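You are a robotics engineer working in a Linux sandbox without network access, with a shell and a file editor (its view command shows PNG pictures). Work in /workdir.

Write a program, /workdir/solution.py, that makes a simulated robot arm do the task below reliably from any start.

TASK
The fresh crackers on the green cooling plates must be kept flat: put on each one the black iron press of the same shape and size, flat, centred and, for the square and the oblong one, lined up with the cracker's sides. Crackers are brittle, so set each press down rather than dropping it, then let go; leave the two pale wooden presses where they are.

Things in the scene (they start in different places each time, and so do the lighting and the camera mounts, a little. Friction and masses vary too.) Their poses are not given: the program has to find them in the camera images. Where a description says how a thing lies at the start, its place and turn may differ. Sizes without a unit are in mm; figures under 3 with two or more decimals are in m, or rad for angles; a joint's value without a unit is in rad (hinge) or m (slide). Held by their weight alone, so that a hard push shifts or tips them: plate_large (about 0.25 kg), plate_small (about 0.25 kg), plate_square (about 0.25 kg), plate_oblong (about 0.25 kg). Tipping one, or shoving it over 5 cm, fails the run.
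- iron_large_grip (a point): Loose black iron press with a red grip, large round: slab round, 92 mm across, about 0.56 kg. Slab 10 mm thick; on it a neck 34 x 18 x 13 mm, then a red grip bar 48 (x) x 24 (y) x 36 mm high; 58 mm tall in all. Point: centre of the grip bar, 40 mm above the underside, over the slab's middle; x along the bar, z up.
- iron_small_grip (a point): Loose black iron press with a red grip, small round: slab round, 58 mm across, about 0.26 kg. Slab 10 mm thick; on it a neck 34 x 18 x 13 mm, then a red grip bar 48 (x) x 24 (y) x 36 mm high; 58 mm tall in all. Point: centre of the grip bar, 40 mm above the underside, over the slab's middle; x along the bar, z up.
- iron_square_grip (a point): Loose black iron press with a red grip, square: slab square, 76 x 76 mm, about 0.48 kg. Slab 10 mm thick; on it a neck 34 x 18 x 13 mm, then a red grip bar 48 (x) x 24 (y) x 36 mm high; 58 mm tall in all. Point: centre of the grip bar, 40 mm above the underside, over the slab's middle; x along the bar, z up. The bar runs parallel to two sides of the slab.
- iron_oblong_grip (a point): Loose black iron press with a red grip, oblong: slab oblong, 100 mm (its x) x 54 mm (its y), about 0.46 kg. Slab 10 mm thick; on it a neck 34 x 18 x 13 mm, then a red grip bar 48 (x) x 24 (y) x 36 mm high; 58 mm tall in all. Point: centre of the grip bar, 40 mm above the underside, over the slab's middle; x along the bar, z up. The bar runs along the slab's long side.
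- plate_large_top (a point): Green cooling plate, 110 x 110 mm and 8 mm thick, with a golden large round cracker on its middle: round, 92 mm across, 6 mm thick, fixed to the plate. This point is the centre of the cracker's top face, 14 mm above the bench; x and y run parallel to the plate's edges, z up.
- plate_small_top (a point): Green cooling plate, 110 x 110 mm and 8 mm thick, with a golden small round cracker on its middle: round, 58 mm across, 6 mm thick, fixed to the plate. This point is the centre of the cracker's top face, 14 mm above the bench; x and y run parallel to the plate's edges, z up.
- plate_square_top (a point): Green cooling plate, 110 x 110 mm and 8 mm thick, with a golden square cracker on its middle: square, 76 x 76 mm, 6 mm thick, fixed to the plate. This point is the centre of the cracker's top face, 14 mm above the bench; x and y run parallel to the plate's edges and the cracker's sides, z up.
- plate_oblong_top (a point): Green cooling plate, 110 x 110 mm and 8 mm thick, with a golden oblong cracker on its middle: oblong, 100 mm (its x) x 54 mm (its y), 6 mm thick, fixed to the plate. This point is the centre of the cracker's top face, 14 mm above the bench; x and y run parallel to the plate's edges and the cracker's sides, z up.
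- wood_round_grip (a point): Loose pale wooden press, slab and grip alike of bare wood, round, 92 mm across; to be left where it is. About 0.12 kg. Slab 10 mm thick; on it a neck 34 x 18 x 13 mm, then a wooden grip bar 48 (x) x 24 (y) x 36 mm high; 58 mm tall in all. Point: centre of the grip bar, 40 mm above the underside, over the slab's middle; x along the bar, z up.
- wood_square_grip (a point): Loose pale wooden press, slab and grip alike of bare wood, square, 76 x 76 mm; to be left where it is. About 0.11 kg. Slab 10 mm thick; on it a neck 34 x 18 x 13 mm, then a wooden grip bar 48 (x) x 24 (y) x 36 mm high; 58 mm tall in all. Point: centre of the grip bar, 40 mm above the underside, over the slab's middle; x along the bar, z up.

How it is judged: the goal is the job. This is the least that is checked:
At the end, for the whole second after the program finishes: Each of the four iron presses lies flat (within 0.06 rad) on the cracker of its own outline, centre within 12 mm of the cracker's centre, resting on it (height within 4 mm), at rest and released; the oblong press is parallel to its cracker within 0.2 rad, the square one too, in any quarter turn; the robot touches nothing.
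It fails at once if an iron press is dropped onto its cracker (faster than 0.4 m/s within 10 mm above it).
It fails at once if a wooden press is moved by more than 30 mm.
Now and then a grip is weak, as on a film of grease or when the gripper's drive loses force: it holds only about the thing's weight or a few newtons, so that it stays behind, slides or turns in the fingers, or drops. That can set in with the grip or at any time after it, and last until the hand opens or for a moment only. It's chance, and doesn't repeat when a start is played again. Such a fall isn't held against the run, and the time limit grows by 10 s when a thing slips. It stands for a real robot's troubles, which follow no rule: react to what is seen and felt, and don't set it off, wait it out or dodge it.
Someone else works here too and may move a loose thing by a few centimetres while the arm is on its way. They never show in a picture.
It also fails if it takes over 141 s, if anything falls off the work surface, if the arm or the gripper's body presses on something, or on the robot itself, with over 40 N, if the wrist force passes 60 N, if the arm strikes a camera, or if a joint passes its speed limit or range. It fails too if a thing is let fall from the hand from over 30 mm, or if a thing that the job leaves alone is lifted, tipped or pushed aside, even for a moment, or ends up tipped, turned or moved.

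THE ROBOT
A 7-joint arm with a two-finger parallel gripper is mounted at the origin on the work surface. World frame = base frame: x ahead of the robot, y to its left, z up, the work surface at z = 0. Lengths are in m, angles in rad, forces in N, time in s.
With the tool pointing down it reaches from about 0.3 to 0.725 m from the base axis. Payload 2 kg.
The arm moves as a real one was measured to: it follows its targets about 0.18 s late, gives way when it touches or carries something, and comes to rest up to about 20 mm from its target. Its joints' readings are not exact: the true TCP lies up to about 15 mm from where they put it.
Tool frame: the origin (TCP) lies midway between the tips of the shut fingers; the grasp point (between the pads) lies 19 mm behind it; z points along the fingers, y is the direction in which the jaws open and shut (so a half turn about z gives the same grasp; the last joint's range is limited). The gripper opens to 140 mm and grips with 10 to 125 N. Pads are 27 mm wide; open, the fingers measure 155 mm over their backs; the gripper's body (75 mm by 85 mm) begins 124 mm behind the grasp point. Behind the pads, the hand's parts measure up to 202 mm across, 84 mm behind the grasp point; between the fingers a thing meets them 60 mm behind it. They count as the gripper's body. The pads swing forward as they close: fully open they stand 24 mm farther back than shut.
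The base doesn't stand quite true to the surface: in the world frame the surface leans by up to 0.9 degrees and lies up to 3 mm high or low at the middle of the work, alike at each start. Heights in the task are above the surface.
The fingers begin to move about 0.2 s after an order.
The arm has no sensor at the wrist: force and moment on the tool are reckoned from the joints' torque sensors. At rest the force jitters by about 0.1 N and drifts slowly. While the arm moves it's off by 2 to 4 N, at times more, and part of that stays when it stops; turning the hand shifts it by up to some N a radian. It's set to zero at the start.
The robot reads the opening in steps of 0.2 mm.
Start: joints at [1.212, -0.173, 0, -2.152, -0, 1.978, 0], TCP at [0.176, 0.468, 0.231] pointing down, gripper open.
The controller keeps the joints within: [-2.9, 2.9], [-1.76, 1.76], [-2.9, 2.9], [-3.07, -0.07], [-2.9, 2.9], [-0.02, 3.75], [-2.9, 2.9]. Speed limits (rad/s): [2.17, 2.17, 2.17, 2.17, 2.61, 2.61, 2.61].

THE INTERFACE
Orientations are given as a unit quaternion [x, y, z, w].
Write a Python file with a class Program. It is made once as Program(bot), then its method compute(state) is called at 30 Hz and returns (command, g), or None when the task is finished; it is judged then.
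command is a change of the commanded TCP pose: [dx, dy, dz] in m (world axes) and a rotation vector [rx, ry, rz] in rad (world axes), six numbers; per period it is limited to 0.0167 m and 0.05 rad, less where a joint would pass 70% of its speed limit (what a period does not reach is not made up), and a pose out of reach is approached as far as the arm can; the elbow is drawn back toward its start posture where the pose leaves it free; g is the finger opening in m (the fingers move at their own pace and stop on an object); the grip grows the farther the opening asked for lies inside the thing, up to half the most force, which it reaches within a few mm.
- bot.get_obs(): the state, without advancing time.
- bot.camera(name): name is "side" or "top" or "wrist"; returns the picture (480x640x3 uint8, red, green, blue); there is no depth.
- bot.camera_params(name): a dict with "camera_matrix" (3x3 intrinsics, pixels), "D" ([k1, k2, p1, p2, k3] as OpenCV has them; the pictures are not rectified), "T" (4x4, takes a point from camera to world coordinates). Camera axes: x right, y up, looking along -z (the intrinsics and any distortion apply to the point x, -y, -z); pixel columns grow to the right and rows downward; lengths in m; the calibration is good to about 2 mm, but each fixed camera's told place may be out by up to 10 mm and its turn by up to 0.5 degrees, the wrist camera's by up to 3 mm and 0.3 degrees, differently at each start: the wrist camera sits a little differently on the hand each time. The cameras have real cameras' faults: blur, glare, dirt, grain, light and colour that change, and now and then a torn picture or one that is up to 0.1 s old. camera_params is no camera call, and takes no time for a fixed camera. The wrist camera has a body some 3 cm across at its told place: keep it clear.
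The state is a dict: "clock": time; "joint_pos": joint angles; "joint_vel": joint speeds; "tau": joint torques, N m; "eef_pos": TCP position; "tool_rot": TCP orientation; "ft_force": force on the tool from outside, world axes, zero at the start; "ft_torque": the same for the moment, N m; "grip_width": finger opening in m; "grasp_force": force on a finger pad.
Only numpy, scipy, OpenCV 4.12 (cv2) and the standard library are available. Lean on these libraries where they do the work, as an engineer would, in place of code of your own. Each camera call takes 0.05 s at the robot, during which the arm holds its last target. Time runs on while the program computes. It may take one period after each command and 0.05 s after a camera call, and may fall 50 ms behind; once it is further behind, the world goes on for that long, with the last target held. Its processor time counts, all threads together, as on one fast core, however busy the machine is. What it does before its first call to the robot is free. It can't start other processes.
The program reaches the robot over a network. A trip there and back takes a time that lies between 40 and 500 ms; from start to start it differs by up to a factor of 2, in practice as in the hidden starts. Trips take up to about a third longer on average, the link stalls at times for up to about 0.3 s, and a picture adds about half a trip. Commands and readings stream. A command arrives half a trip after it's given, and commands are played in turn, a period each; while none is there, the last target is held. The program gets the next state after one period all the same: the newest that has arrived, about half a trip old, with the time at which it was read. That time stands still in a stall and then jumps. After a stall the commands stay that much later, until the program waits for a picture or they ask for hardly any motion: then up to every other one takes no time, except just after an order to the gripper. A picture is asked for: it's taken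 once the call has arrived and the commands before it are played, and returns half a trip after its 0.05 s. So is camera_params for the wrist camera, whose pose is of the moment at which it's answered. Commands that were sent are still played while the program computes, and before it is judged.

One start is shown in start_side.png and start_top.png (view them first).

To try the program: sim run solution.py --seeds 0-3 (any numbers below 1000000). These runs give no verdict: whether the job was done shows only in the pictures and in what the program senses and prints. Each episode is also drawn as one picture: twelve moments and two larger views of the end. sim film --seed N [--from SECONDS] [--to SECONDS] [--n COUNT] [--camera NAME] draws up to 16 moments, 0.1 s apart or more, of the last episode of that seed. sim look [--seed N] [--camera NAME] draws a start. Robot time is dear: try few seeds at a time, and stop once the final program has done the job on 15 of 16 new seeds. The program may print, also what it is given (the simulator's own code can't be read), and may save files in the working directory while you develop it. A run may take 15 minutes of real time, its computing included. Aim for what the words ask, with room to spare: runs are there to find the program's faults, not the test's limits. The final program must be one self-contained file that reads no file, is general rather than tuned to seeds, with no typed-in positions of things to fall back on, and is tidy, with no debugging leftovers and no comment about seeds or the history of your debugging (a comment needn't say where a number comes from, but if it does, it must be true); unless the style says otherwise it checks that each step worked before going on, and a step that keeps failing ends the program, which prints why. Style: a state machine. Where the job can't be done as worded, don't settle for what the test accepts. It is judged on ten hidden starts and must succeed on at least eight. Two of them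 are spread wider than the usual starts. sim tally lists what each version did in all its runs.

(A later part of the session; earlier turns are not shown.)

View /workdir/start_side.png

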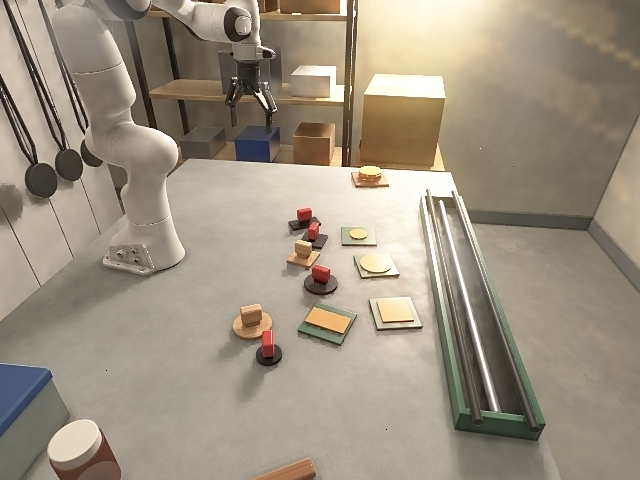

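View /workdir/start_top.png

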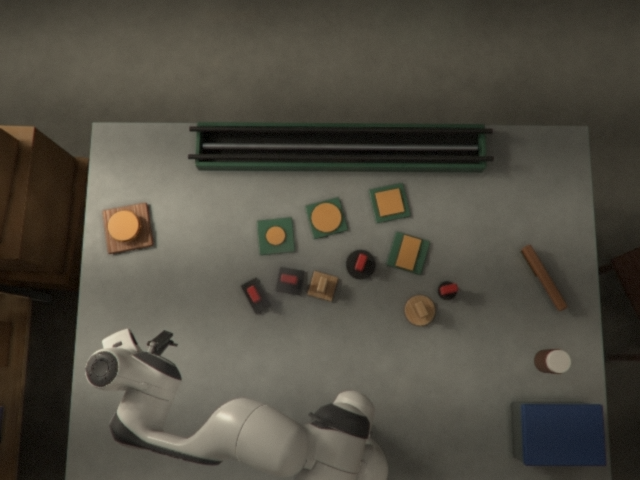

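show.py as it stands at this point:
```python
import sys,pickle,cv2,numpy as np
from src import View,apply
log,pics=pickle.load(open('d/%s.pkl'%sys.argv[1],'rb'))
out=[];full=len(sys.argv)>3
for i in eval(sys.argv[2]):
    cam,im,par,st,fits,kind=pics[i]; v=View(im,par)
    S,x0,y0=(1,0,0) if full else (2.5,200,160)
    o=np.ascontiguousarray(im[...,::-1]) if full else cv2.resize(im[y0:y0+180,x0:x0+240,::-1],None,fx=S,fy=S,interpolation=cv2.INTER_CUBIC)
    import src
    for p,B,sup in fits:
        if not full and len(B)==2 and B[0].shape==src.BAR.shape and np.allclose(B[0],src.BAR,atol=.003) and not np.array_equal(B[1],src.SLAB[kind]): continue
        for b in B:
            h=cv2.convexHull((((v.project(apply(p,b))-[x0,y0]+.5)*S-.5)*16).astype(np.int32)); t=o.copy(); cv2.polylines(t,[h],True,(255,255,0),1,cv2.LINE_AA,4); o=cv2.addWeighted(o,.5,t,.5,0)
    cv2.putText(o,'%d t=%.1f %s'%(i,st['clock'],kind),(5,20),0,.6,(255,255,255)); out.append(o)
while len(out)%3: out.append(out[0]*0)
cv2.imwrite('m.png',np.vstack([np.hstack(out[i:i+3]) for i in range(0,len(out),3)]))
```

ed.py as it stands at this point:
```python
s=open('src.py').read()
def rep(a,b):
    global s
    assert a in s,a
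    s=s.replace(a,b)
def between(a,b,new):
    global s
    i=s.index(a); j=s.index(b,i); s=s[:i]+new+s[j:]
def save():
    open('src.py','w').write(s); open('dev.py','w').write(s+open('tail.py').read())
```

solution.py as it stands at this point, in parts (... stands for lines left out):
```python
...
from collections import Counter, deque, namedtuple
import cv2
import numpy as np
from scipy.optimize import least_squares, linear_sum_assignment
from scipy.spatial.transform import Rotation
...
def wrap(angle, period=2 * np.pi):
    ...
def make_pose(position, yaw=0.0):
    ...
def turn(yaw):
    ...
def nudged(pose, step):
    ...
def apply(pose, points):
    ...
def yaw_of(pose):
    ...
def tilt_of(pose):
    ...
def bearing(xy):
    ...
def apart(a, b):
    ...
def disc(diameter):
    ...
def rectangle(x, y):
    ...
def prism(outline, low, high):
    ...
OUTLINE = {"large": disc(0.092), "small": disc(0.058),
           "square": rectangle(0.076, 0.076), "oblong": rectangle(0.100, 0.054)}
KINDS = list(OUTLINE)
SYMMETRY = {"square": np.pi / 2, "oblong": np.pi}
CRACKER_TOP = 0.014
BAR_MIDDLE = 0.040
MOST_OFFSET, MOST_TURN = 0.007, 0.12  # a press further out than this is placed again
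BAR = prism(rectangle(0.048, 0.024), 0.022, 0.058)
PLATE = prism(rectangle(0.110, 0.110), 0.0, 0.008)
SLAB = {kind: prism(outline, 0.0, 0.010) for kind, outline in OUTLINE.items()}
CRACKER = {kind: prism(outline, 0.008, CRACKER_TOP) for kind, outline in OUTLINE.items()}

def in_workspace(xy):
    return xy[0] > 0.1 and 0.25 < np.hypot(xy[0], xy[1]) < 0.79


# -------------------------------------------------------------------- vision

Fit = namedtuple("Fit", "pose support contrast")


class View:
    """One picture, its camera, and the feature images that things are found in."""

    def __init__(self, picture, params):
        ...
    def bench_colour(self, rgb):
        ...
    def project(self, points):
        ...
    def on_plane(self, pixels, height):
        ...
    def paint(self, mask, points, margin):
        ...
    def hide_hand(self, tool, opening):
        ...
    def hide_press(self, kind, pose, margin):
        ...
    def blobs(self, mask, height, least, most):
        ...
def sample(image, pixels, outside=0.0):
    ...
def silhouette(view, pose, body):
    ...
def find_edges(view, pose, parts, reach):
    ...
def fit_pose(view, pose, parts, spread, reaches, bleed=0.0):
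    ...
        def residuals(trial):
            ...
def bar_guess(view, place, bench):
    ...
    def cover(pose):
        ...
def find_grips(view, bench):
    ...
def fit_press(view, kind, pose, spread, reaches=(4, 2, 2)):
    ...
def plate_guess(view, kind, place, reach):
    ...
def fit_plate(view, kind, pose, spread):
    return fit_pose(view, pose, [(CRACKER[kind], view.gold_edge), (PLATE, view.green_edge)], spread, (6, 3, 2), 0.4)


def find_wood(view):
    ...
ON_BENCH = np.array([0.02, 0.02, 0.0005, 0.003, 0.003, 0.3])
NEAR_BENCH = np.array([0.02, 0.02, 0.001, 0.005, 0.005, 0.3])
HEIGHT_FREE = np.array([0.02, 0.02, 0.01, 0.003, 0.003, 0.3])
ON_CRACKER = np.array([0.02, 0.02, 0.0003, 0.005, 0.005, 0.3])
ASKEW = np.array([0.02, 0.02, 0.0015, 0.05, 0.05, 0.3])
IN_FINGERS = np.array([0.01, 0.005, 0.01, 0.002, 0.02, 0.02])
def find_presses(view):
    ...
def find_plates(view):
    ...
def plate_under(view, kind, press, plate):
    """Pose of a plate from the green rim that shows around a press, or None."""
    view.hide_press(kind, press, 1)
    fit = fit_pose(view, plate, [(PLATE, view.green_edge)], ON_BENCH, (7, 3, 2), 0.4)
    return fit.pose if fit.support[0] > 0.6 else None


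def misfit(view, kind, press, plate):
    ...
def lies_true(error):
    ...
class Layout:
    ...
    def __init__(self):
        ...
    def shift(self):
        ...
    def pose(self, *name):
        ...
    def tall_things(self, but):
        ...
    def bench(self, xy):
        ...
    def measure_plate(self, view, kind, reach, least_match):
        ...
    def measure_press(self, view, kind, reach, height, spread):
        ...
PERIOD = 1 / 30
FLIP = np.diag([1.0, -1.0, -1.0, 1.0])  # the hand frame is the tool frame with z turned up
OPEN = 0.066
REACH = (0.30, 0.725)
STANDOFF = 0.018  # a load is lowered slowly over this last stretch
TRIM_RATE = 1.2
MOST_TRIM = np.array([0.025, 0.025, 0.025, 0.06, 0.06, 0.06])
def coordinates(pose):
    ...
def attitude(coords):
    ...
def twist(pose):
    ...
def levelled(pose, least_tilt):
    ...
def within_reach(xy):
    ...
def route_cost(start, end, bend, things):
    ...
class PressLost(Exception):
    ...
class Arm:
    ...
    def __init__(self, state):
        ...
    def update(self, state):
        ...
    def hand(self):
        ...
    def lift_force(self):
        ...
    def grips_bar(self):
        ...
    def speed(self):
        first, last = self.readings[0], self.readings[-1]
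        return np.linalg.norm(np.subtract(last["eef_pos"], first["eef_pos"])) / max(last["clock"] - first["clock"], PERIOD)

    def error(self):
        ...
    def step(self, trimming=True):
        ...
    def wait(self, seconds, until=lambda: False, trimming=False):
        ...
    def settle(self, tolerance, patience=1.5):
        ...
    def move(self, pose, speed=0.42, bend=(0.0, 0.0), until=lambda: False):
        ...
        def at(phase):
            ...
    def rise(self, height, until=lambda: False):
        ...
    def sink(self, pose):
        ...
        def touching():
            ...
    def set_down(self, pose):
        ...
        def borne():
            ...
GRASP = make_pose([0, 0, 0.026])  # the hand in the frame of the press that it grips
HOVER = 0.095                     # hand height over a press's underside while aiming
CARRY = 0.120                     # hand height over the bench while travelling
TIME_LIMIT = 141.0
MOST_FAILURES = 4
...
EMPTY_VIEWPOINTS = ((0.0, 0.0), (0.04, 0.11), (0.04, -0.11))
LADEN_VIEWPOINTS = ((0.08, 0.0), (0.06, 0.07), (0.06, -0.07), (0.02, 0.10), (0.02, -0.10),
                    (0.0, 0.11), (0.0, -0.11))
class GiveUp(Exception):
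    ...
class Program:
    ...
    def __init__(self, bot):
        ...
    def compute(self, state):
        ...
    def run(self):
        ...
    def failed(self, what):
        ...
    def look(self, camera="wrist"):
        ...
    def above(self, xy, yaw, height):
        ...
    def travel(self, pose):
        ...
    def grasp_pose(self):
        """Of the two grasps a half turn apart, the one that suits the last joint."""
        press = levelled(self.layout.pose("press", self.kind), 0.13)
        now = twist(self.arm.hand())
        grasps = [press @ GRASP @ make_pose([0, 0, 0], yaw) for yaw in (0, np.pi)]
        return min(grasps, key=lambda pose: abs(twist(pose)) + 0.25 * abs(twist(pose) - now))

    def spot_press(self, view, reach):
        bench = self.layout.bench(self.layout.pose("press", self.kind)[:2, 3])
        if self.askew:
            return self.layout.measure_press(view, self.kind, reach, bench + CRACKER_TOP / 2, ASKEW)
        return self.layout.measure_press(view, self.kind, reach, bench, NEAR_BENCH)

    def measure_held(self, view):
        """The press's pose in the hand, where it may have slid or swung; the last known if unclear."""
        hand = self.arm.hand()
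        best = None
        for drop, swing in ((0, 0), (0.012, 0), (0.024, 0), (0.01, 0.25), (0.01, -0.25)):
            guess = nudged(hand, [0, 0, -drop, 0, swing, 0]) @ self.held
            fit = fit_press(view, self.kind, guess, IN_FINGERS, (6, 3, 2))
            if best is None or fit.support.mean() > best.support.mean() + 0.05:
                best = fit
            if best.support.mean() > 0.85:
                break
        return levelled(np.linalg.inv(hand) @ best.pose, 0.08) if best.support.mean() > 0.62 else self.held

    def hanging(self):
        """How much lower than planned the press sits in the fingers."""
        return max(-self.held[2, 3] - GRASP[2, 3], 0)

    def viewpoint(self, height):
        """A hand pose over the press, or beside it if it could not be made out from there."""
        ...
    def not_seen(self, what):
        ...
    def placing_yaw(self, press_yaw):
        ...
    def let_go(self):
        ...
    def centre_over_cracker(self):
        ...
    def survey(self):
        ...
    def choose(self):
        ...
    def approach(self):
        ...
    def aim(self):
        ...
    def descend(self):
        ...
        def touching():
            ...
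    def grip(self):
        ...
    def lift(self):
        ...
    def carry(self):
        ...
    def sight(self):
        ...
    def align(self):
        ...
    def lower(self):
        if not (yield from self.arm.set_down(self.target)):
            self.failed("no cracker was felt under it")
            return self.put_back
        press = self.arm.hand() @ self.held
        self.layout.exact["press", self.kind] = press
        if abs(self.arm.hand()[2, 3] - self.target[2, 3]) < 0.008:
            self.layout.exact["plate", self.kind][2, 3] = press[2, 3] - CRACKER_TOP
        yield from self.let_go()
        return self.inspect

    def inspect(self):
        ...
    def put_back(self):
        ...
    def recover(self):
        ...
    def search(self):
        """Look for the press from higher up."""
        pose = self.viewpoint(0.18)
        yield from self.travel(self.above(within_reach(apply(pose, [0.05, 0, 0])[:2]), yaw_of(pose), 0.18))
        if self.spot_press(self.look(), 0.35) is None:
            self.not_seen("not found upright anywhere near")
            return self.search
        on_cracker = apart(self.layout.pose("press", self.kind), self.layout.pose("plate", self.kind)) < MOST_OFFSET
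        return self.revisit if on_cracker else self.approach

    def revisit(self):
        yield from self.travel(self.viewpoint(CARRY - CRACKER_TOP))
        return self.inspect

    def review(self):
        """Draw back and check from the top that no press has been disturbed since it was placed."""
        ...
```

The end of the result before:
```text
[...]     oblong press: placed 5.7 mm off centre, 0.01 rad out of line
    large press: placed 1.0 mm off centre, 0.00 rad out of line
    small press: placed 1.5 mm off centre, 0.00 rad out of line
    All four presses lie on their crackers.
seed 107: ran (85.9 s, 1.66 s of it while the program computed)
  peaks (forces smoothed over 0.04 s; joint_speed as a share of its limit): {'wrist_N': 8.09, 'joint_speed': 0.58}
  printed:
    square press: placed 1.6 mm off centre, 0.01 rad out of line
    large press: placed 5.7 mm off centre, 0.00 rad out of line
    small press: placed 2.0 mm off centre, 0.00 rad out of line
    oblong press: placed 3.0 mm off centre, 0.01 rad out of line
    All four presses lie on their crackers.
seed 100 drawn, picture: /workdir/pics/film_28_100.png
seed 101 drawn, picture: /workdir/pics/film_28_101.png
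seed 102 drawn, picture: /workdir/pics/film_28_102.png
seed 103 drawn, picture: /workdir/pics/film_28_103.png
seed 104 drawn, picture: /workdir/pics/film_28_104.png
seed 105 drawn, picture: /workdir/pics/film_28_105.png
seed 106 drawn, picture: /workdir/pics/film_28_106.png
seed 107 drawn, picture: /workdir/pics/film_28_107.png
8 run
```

```bash
cd /workdir; sim run dev.py --seeds 100 | tee o.txt | head -14; r=$(grep -o 'r[0-9]\{5,6\}' o.txt | tail -1); grep -E 'pic|held|contact|FAILED|plate \[|PLACED|under' d/$r.txt | head -80; python3 show.py $r 'range(2,8)'
```

View /workdir/m.png

```text
seed 100: ran (100.2 s, 2.53 s of it while the program computed)
  peaks (forces smoothed over 0.04 s; joint_speed as a share of its limit): {'wrist_N': 7.97, 'joint_speed': 0.69}
  printed:
    21.2 large press: does not lie true on its cracker
    large press: placed 3.2 mm off centre, 0.00 rad out of line
    square press: placed 1.2 mm off centre, 0.03 rad out of line
    small press: placed 2.6 mm off centre, 0.00 rad out of line
    oblong press: placed 1.8 mm off centre, 0.03 rad out of line
    All four presses lie on their crackers.
    d/r189992
       PLACED large [-8.7 -1.2 14.1] 0.000 0.003 
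       PLACED large [-2.8  1.7 14.1] 0.000 0.004 
       PLACED square [-0.5  1.1 13.8] 0.028 0.005 
       PLACED small [-2.3 -1.3 13.6] 0.000 0.004 
   pic 0
   pic 1
   pic 2
   pic 3
   held [ -0.4  -3.2 -29.1  -0.1  -2.3  -1.9] [0.6316 1.    ]
   pic 4
   held [ -1.2  -3.8 -48.7  -0.1 248.9  -5.2] [0.8947 0.6389]
   plate [ 0.6839 -0.1724  0.0099] 1.214
   pic 5
   held [ -1.3  -3.7 -48.5  -0.1 250.6  -9.3] [0.8947 0.6667]
   under [ 0.   2.1 -0. ] [0.9512]
   contact [ -3.4   2.9 -12.3   1.8  -4.8   2.2]
   pic 6
   under [-0.8 -1.3 -0.1] [0.9322]
   PLACED large [-8.7 -1.2 14.1] 0.000 0.003 
FAILED does not lie true on its cracker
   pic 7
   pic 8
   pic 9
   held [ -1.9  -3.  -18.3  -0.1  15.1  -6.2] [0.6875 1.    ]
   pic 10
   held [ -2.2  -2.9 -18.   -0.1  13.5 -14.9] [0.75   0.9394]
   plate [ 0.6827 -0.174   0.0114] 1.223
   pic 11
   held [ -2.1  -2.9 -17.6  -0.   14.4 -22. ] [0.75   0.9375]
   under [ 1.   2.6 -0.1] [1.]
   contact [-1.2  0.7 -0.7 -3.   0.1 -0.9]
   pic 12
   under [-1.1 -1.6 -0.1] [0.9828]
   PLACED large [-2.8  1.7 14.1] 0.000 0.004 
   pic 13
   pic 14
   pic 15
   held [  0.6  -3.  -31.   -0.1  -4.9   9.4] [0.6316 1.    ]
   pic 16
   held [  1.4  -4.1 -34.1  -0.2  -6.6   5.5] [0.7895 0.7812]
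   plate [0.6502 0.1666 0.0012] 1.336
   pic 17
   held [  1.9  -2.5 -37.4   0.   10.4   5.5] [0.8947 0.75  ]
   under [-2.9  0.2  0.1] [0.9459]
   contact [-0.1 -1.9 -0.8 -1.1 -8.4 -9.3]
   pic 18
   under [ 0.8 -1.6  0.1] [0.7551]
   PLACED square [-0.5  1.1 13.8] 0.028 0.005 
   pic 19
   pic 20
   pic 21
   held [  1.6  -1.7 -34.3   0.2 -36.2   3.5] [0.9474 0.9697]
   pic 22
   held [  2.1  -1.8 -36.3  -0.2 -25.3  -4.7] [1.     0.8788]
   plate [ 0.5754 -0.0223  0.0005] 0.265
   pic 23
   held [  1.8  -1.8 -35.9  -0.2 -23.7  -7.5] [0.95 1.  ]
   under [-3.4  1.7  0.1] [0.8378]
   contact [-0.8 -1.8 -3.4  0.8 -5.1  0.7]
   pic 24
   under [ 0.3 -1.3  0.4] [0.625]
   PLACED small [-2.3 -1.3 13.6] 0.000 0.004 
   pic 25
   pic 26
   pic 27
   held [ -0.7  -1.5 -27.3   0.1 -30.8   0.9] [0.9474 1.    ]
   pic 28
   held [ -1.2  -1.8 -28.2   0.2  -0.3 -13.5] [0.6316 0.9677]
   plate [ 0.5861 -0.3509  0.0064] 0.278
   pic 29
   held [ -0.6  -2.1 -29.7   0.3   3.  -19.7] [0.7778 0.6333]
   under [-1.5  2.1 -0. ] [1.]
   contact [ 1.3  0.6  0.3  5.8  5.2 -0.6]
   pic 30
   under [-0.2 -1.4 -0. ] [0.8974]
   PLACED oblong [-1.7  0.5 14. ] 0.032 0.003 
   pic 31
   under [ 2.2  0.5 -0. ] [1.]
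   PLACED large [-2.2 -0.5 14. ] 0.000 0.002 top
   under [ 2.4 -1.1 -0.1] [1.]
   PLACED small [-2.4  1.1 14.1] 0.000 0.001 top
   under [-0.3915  0.7518 -0.0624] [1.]
   PLACED square [ 0.4 -0.8 14.1] 0.011 0.003 top
   under [-0.9  3.6 -0. ] [0.9184]
```

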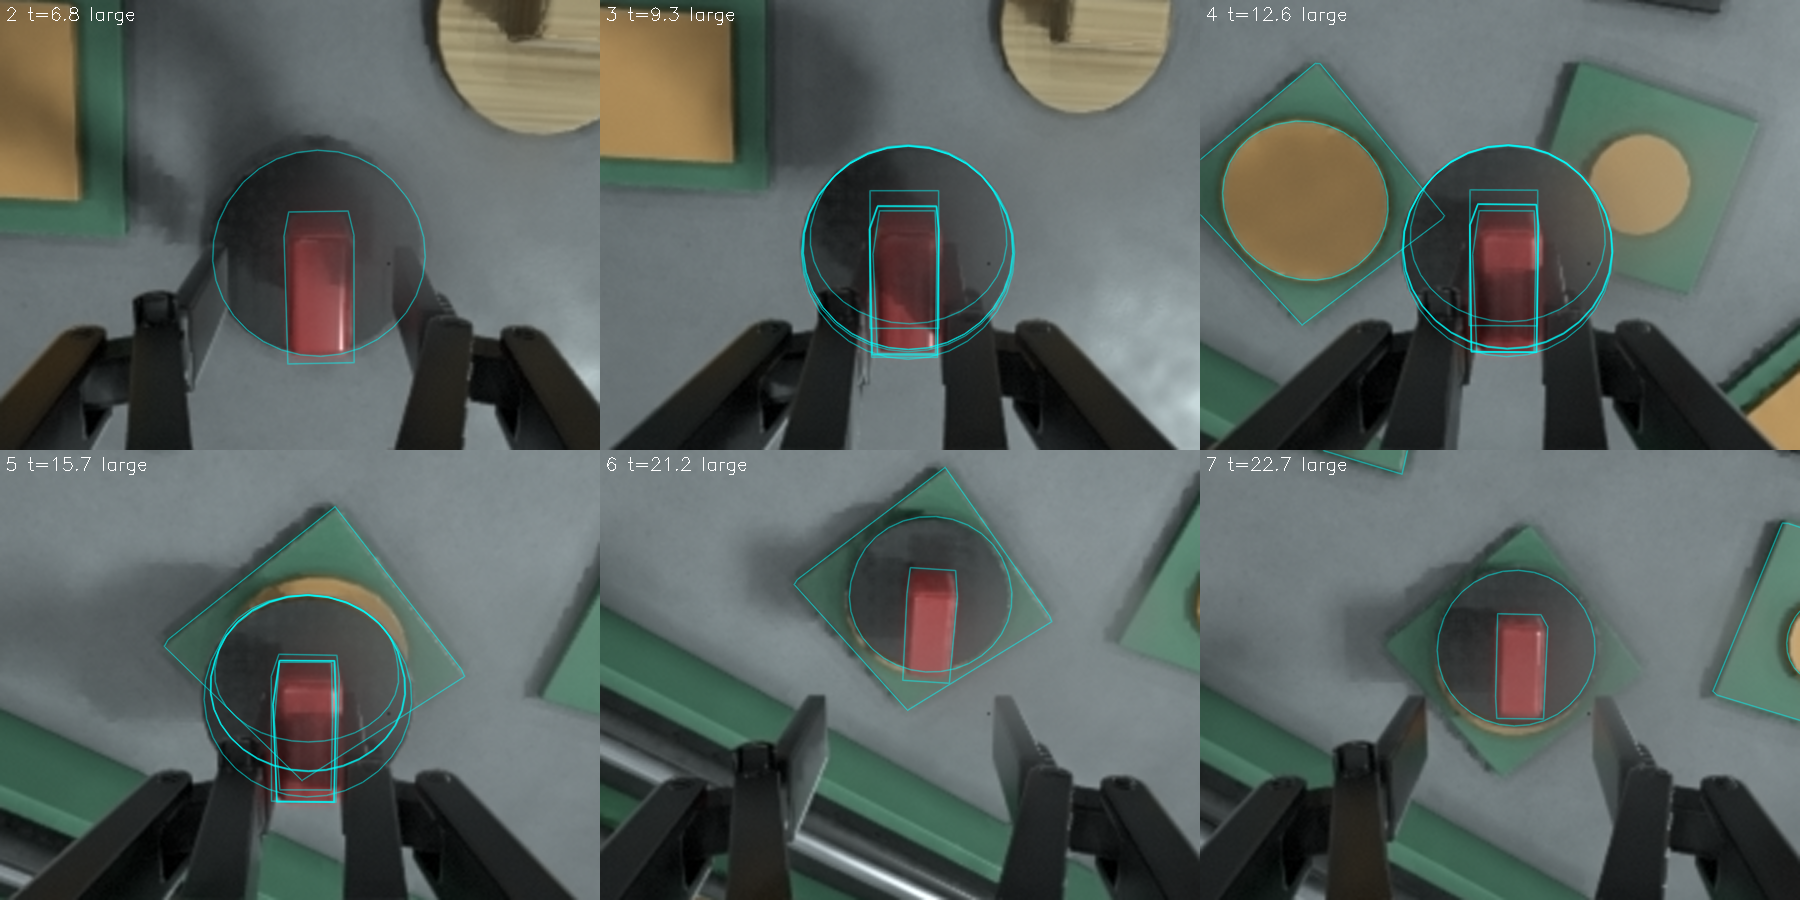

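```bash
cd /workdir; python3 - <<'E'
from ed import *
between("    def measure_held","    def hanging",'''    def measure_held(self, view):
        """The press's pose in the hand, where it may have slid; the last known if its slab is unclear."""
        hand = self.arm.hand()
        for slide in (0.0, 0.012, 0.024):
            guess = hand @ make_pose([0, 0, -slide]) @ self.held
            fit = fit_press(view, self.kind, guess, IN_FINGERS, (6, 3, 2))
            DBG('   held', coordinates(np.linalg.inv(hand) @ fit.pose) * 1000, fit.support)
            if fit.support[0] > 0.25 and fit.support[1] > 0.82:
                return levelled(np.linalg.inv(hand) @ fit.pose, 0.08)
        return self.held

''')
between("    def spot_press","    def measure_held",'''    def spot_press(self, view, reach):
        press, plate = self.layout.pose("press", self.kind), self.layout.pose("plate", self.kind)
        height, spread = self.layout.bench(press[:2, 3]), NEAR_BENCH
        if apart(press, plate) < 0.02:
            height, spread = plate[2, 3] + CRACKER_TOP, ON_CRACKER
        elif self.askew:
            height, spread = height + CRACKER_TOP / 2, ASKEW
        return self.layout.measure_press(view, self.kind, reach, height, spread)

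''')
rep("self.target[2, 3]) < 0.008:","self.target[2, 3]) < 0.010:  # touch refines the seen height")
rep("    return fit_pose(view, pose, [(CRACKER[kind], view.gold_edge), (PLATE, view.green_edge)], spread, (6, 3, 2), 0.4)","    parts = [(CRACKER[kind], view.gold_edge), (PLATE, view.green_edge)]\n    return fit_pose(view, pose, parts, spread, (6, 3, 2), PLATE_BLEED)")
rep("(7, 3, 2), 0.4)","(7, 3, 2), PLATE_BLEED)")
rep('''Fit = namedtuple("Fit", "pose support contrast")''','''# Per part, support is the share of its outline that lies on an edge; contrast weighs it by strength.
Fit = namedtuple("Fit", "pose support contrast")
PLATE_BLEED = 0.4''')
rep('''        return np.linalg.norm(np.subtract(last["eef_pos"], first["eef_pos"])) / max(''','''        distance = np.linalg.norm(np.subtract(last["eef_pos"], first["eef_pos"]))
        return distance / max(''')
between("        on_cracker = apart","    def revisit",'''        offset = apart(self.layout.pose("press", self.kind), self.layout.pose("plate", self.kind))
        return self.revisit if offset < MOST_OFFSET else self.approach

''')
save()
E
cat > t4.py <<'E'
import dev,pickle,glob,types,numpy as np
from dev import *
n=miss=0;X=[]
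for f in sorted(glob.glob('d/r*.pkl')):
    log,pics=pickle.load(open(f,'rb'))
    for i,(cam,im,par,st,fits,kind) in enumerate(pics):
        if cam!='wrist' or st['grip_width']>.03 or st['eef_pos'][2]<.05: continue
        a=Arm(st); v=View(im,par); v.hide_hand(a.hand()@FLIP,st['grip_width'])
        o=types.SimpleNamespace(arm=a,kind=kind,held=np.linalg.inv(GRASP)); h=dev._P.measure_held(o,v); n+=1
        if h is o.held: miss+=1; continue
        X.append(h[:3,3])
        if h[2,3]<-.040 or tilt_of(h)>.01 or abs(h[0,3])>.008: print(f,i,kind,np.round(coordinates(h)*1000),st['eef_pos'][2],st['grip_width'])
print(n,miss,np.mean(X,0),np.std(X,0))
E
python3 t4.py
```

```text
d/r185653.pkl 5 square [ -4.   1. -47.  -0.   0.   9.] 0.07134150674877211 0.020414
d/r185851.pkl 5 square [ -4.   1. -47.  -0.   0.   9.] 0.07134150674877211 0.020414
225 21 [ 0.     -0.0021 -0.0295] [0.0022 0.0017 0.0047]
```

```bash
cd /workdir; grep -v 'DBG(' src.py > solution.py; grep -nE 'dbg|DBG|seed|open\(' solution.py; sim run solution.py --seeds 200-215 > final.txt; grep -v 'drawn' final.txt | sed 's/(forces smoothed.*limit)//; s/ off centre//; s/ out of line//'; grep drawn final.txt | head -1
```

```text
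seed 200: ran (86.63 s, 1.48 s of it while the program computed)
  peaks : {'wrist_N': 8.07, 'joint_speed': 0.57}
  printed:
    oblong press: placed 4.7 mm, 0.01 rad
    large press: placed 1.7 mm, 0.00 rad
    square press: placed 2.0 mm, 0.01 rad
    small press: its plate was not found
    small press: placed 2.1 mm, 0.00 rad
    All four presses lie on their crackers.
seed 201: ran (78.38 s, 1.28 s of it while the program computed)
  peaks : {'wrist_N': 7.59, 'joint_speed': 0.49}
  printed:
    oblong press: placed 2.0 mm, 0.02 rad
    small press: placed 0.8 mm, 0.00 rad
    large press: placed 3.1 mm, 0.00 rad
    square press: placed 2.0 mm, 0.02 rad
    All four presses lie on their crackers.
seed 202: ran (85.0 s, 1.2 s of it while the program computed)
  peaks : {'wrist_N': 6.99, 'joint_speed': 0.67}
  printed:
    square press: placed 1.2 mm, 0.00 rad
    oblong press: placed 1.0 mm, 0.02 rad
    small press: placed 1.5 mm, 0.00 rad
    large press: placed 0.4 mm, 0.00 rad
    All four presses lie on their crackers.
seed 203: ran (89.28 s, 1.39 s of it while the program computed)
  peaks : {'wrist_N': 8.88, 'joint_speed': 0.69}; upsets: ['iron_large was moved 23 mm at 23.7 s']
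  printed:
    square press: placed 0.4 mm, 0.02 rad
    small press: placed 0.3 mm, 0.00 rad
    oblong press: placed 4.0 mm, 0.04 rad
    large press: placed 3.7 mm, 0.00 rad
    All four presses lie on their crackers.
seed 204: ran (85.25 s, 1.03 s of it while the program computed)
  peaks : {'wrist_N': 8.1, 'joint_speed': 0.53}
  printed:
    square press: placed 3.5 mm, 0.01 rad
    small press: placed 3.6 mm, 0.00 rad
    large press: placed 1.8 mm, 0.00 rad
    oblong press: placed 3.6 mm, 0.02 rad
    All four presses lie on their crackers.
seed 205: ran (86.01 s, 1.22 s of it while the program computed)
  peaks : {'wrist_N': 7.98, 'joint_speed': 0.52}; upsets: ['iron_large was moved 21 mm at 20.5 s']
  printed:
    oblong press: placed 4.0 mm, 0.01 rad
    square press: placed 0.6 mm, 0.03 rad
    large press: placed 3.3 mm, 0.00 rad
    small press: the fingers did not close firmly on its grip
    small press: placed 1.2 mm, 0.00 rad
    All four presses lie on their crackers.
seed 206: ran (83.79 s, 1.52 s of it while the program computed)
  peaks : {'wrist_N': 8.52, 'joint_speed': 0.55}; upsets: ['iron_large was moved 22 mm at 20.0 s']
  printed:
    square press: placed 2.8 mm, 0.01 rad
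    large press: placed 1.6 mm, 0.00 rad
    small press: could not be made out on its plate
    small press: could not be made out on its plate
    small press: placed 0.9 mm, 0.00 rad
    oblong press: placed 4.8 mm, 0.01 rad
    All four presses lie on their crackers.
seed 207: ran (82.6 s, 1.17 s of it while the program computed)
  peaks : {'wrist_N': 7.44, 'joint_speed': 0.52}; upsets: ['iron_large was moved 16 mm at 39.9 s']
  printed:
    oblong press: placed 2.6 mm, 0.01 rad
    small press: placed 2.8 mm, 0.00 rad
    large press: placed 2.8 mm, 0.00 rad
    square press: placed 3.9 mm, 0.02 rad
    All four presses lie on their crackers.
seed 208: ran (89.78 s, 1.31 s of it while the program computed)
  peaks : {'wrist_N': 7.98, 'joint_speed': 0.61}
  printed:
    square press: placed 1.6 mm, 0.01 rad
    oblong press: placed 0.6 mm, 0.01 rad
    large press: placed 2.7 mm, 0.00 rad
    small press: the fingers did not close firmly on its grip
    small press: placed 0.9 mm, 0.00 rad
    All four presses lie on their crackers.
seed 209: ran (89.66 s, 1.42 s of it while the program computed)
  peaks : {'wrist_N': 8.67, 'joint_speed': 0.58}
  printed:
    square press: placed 1.6 mm, 0.02 rad
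    small press: placed 1.7 mm, 0.00 rad
    large press: placed 2.2 mm, 0.00 rad
    oblong press: placed 3.8 mm, 0.01 rad
    All four presses lie on their crackers.
seed 210: ran (83.09 s, 1.43 s of it while the program computed)
  peaks : {'wrist_N': 7.72, 'joint_speed': 0.52}; upsets: ['iron_large was moved 23 mm at 1.7 s']
  printed:
    large press: placed 3.2 mm, 0.00 rad
    oblong press: placed 2.8 mm, 0.01 rad
    small press: placed 2.0 mm, 0.00 rad
    square press: placed 3.9 mm, 0.00 rad
    All four presses lie on their crackers.
seed 211: ran (83.18 s, 1.28 s of it while the program computed)
  peaks : {'wrist_N': 8.79, 'joint_speed': 0.56}; upsets: ['iron_large was moved 22 mm at 34.9 s']
  printed:
    oblong press: placed 2.0 mm, 0.00 rad
    square press: placed 2.1 mm, 0.01 rad
    small press: placed 2.9 mm, 0.00 rad
    large press: placed 2.7 mm, 0.00 rad
    All four presses lie on their crackers.
seed 212: ran (85.85 s, 1.35 s of it while the program computed)
  peaks : {'wrist_N': 11.0, 'joint_speed': 0.54}
  printed:
    large press: placed 3.0 mm, 0.00 rad
    square press: placed 1.6 mm, 0.01 rad
    oblong press: the grip weakened
    oblong press: had to be put back
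    oblong press: placed 4.5 mm, 0.01 rad
    small press: placed 1.4 mm, 0.00 rad
    All four presses lie on their crackers.
seed 213: ran (84.81 s, 1.7 s of it while the program computed)
  peaks : {'wrist_N': 9.03, 'joint_speed': 0.64}
  printed:
    not all presses and plates were found
    square press: placed 1.8 mm, 0.02 rad
    oblong press: placed 1.2 mm, 0.03 rad
    large press: placed 3.6 mm, 0.00 rad
    small press: placed 2.1 mm, 0.00 rad
    All four presses lie on their crackers.
seed 214: ran (81.8 s, 1.35 s of it while the program computed)
  peaks : {'wrist_N': 7.85, 'joint_speed': 0.54}; upsets: ['iron_large was moved 24 mm at 9.7 s']
  printed:
    oblong press: placed 3.1 mm, 0.02 rad
    large press: placed 0.7 mm, 0.00 rad
    square press: placed 3.0 mm, 0.03 rad
    small press: placed 3.7 mm, 0.00 rad
    All four presses lie on their crackers.
seed 215: ran (86.97 s, 1.45 s of it while the program computed)
  peaks : {'wrist_N': 13.48, 'joint_speed': 0.5}; upsets: ['iron_large was moved 25 mm at 2.5 s']
  printed:
    oblong press: slipped from the fingers
    oblong press: placed 1.0 mm, 0.01 rad
    large press: placed 0.4 mm, 0.00 rad
    square press: shifted in the fingers
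    square press: placed 5.4 mm, 0.00 rad
    small press: placed 2.1 mm, 0.00 rad
    All four presses lie on their crackers.
16 run
seed 200 drawn, picture: /workdir/pics/film_45_200.png
```

```bash
cd /workdir; python3 - <<'E'
import cv2,numpy as np,subprocess
T=[]
for s in range(200,216):
    p=subprocess.run(f'sim look --seed {s} --camera top',shell=True,capture_output=True,text=True).stdout.split()[-1]
    a=cv2.imread(p); b=cv2.resize(cv2.imread(f'pics/film_45_{s}.png')[675:,600:],(640,480),interpolation=cv2.INTER_CUBIC)
    t=cv2.resize(np.hstack([x[160:345,150:530] for x in (a,b)]),None,fx=1.3,fy=1.3,interpolation=cv2.INTER_CUBIC); cv2.putText(t,str(s),(4,40),0,.7,(255,255,255),2); T.append(t)
cv2.imwrite('m.png',np.vstack([np.hstack(T[i:i+2]) for i in range(0,16,2)]))
E
sim tally; sim film --seed 215 --from 5 --to 20 --n 16 --camera wrist
```

View /workdir/m.png

```text
version 1, probe.py: 1 runs, on seeds 1; peak wrist force 1 N, highest fall 0 mm, largest shift of a thing to be left alone 0 mm
version 2, dev.py: 1 runs, on seeds 1; peak wrist force 10 N, highest fall 0 mm, largest shift of a thing to be left alone 0 mm
version 3, dev.py: 4 runs, on seeds 9-12; peak wrist force 11 N, highest fall 0 mm, largest shift of a thing to be left alone 0 mm
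version 4, dev.py: 4 runs, on seeds 9-12; peak wrist force 12 N, highest fall 0 mm, largest shift of a thing to be left alone 0 mm
version 5, dev.py: 6 runs, on seeds 20-25; peak wrist force 14 N, highest fall 0 mm, largest shift of a thing to be left alone 0 mm
version 6, drop_test.py: 4 runs, on seeds 30-33; peak wrist force 12 N, highest fall 59 mm, largest shift of a thing to be left alone 0 mm
version 7, solution.py: 8 runs, on seeds 100-107; peak wrist force 10 N, highest fall 1 mm, largest shift of a thing to be left alone 0 mm
version 8, dev.py: 1 runs, on seeds 100; peak wrist force 8 N, highest fall 2 mm, largest shift of a thing to be left alone 0 mm
version 9, solution.py as it stands: 16 runs, on seeds 200-215; peak wrist force 14 N, highest fall 0 mm, largest shift of a thing to be left alone 0 mm
picture: /workdir/pics/part_1_215.png
```

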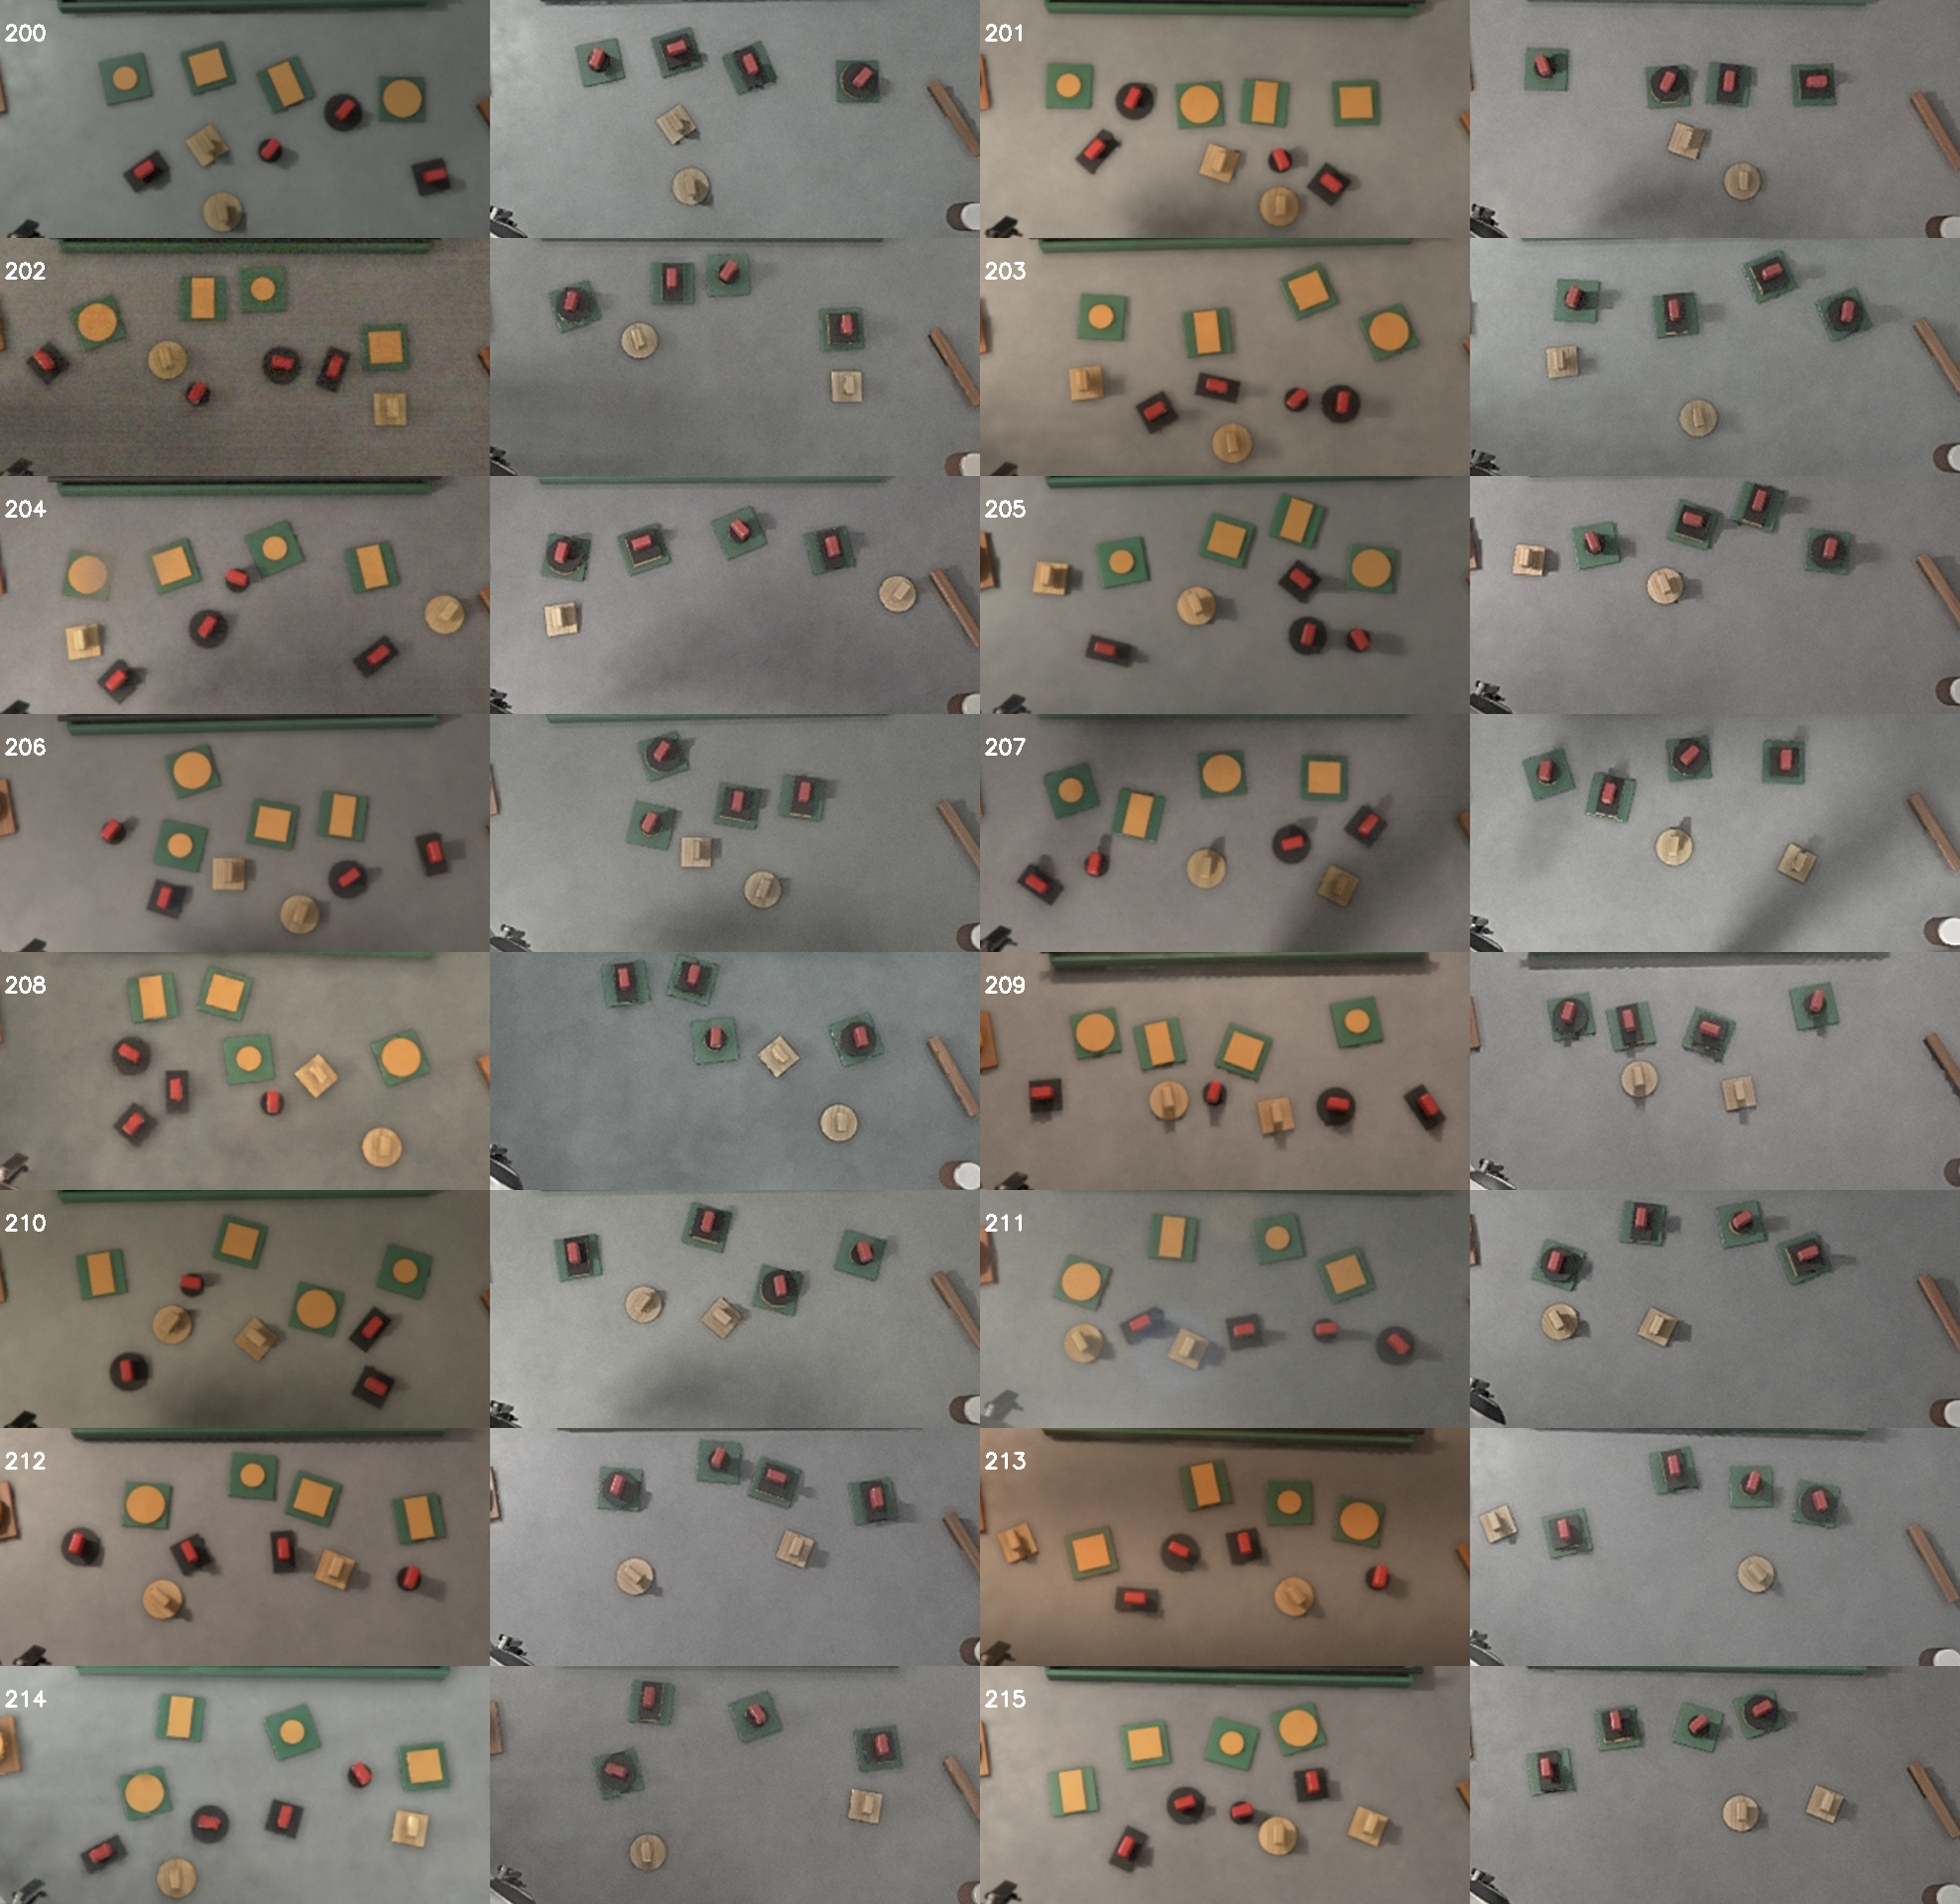

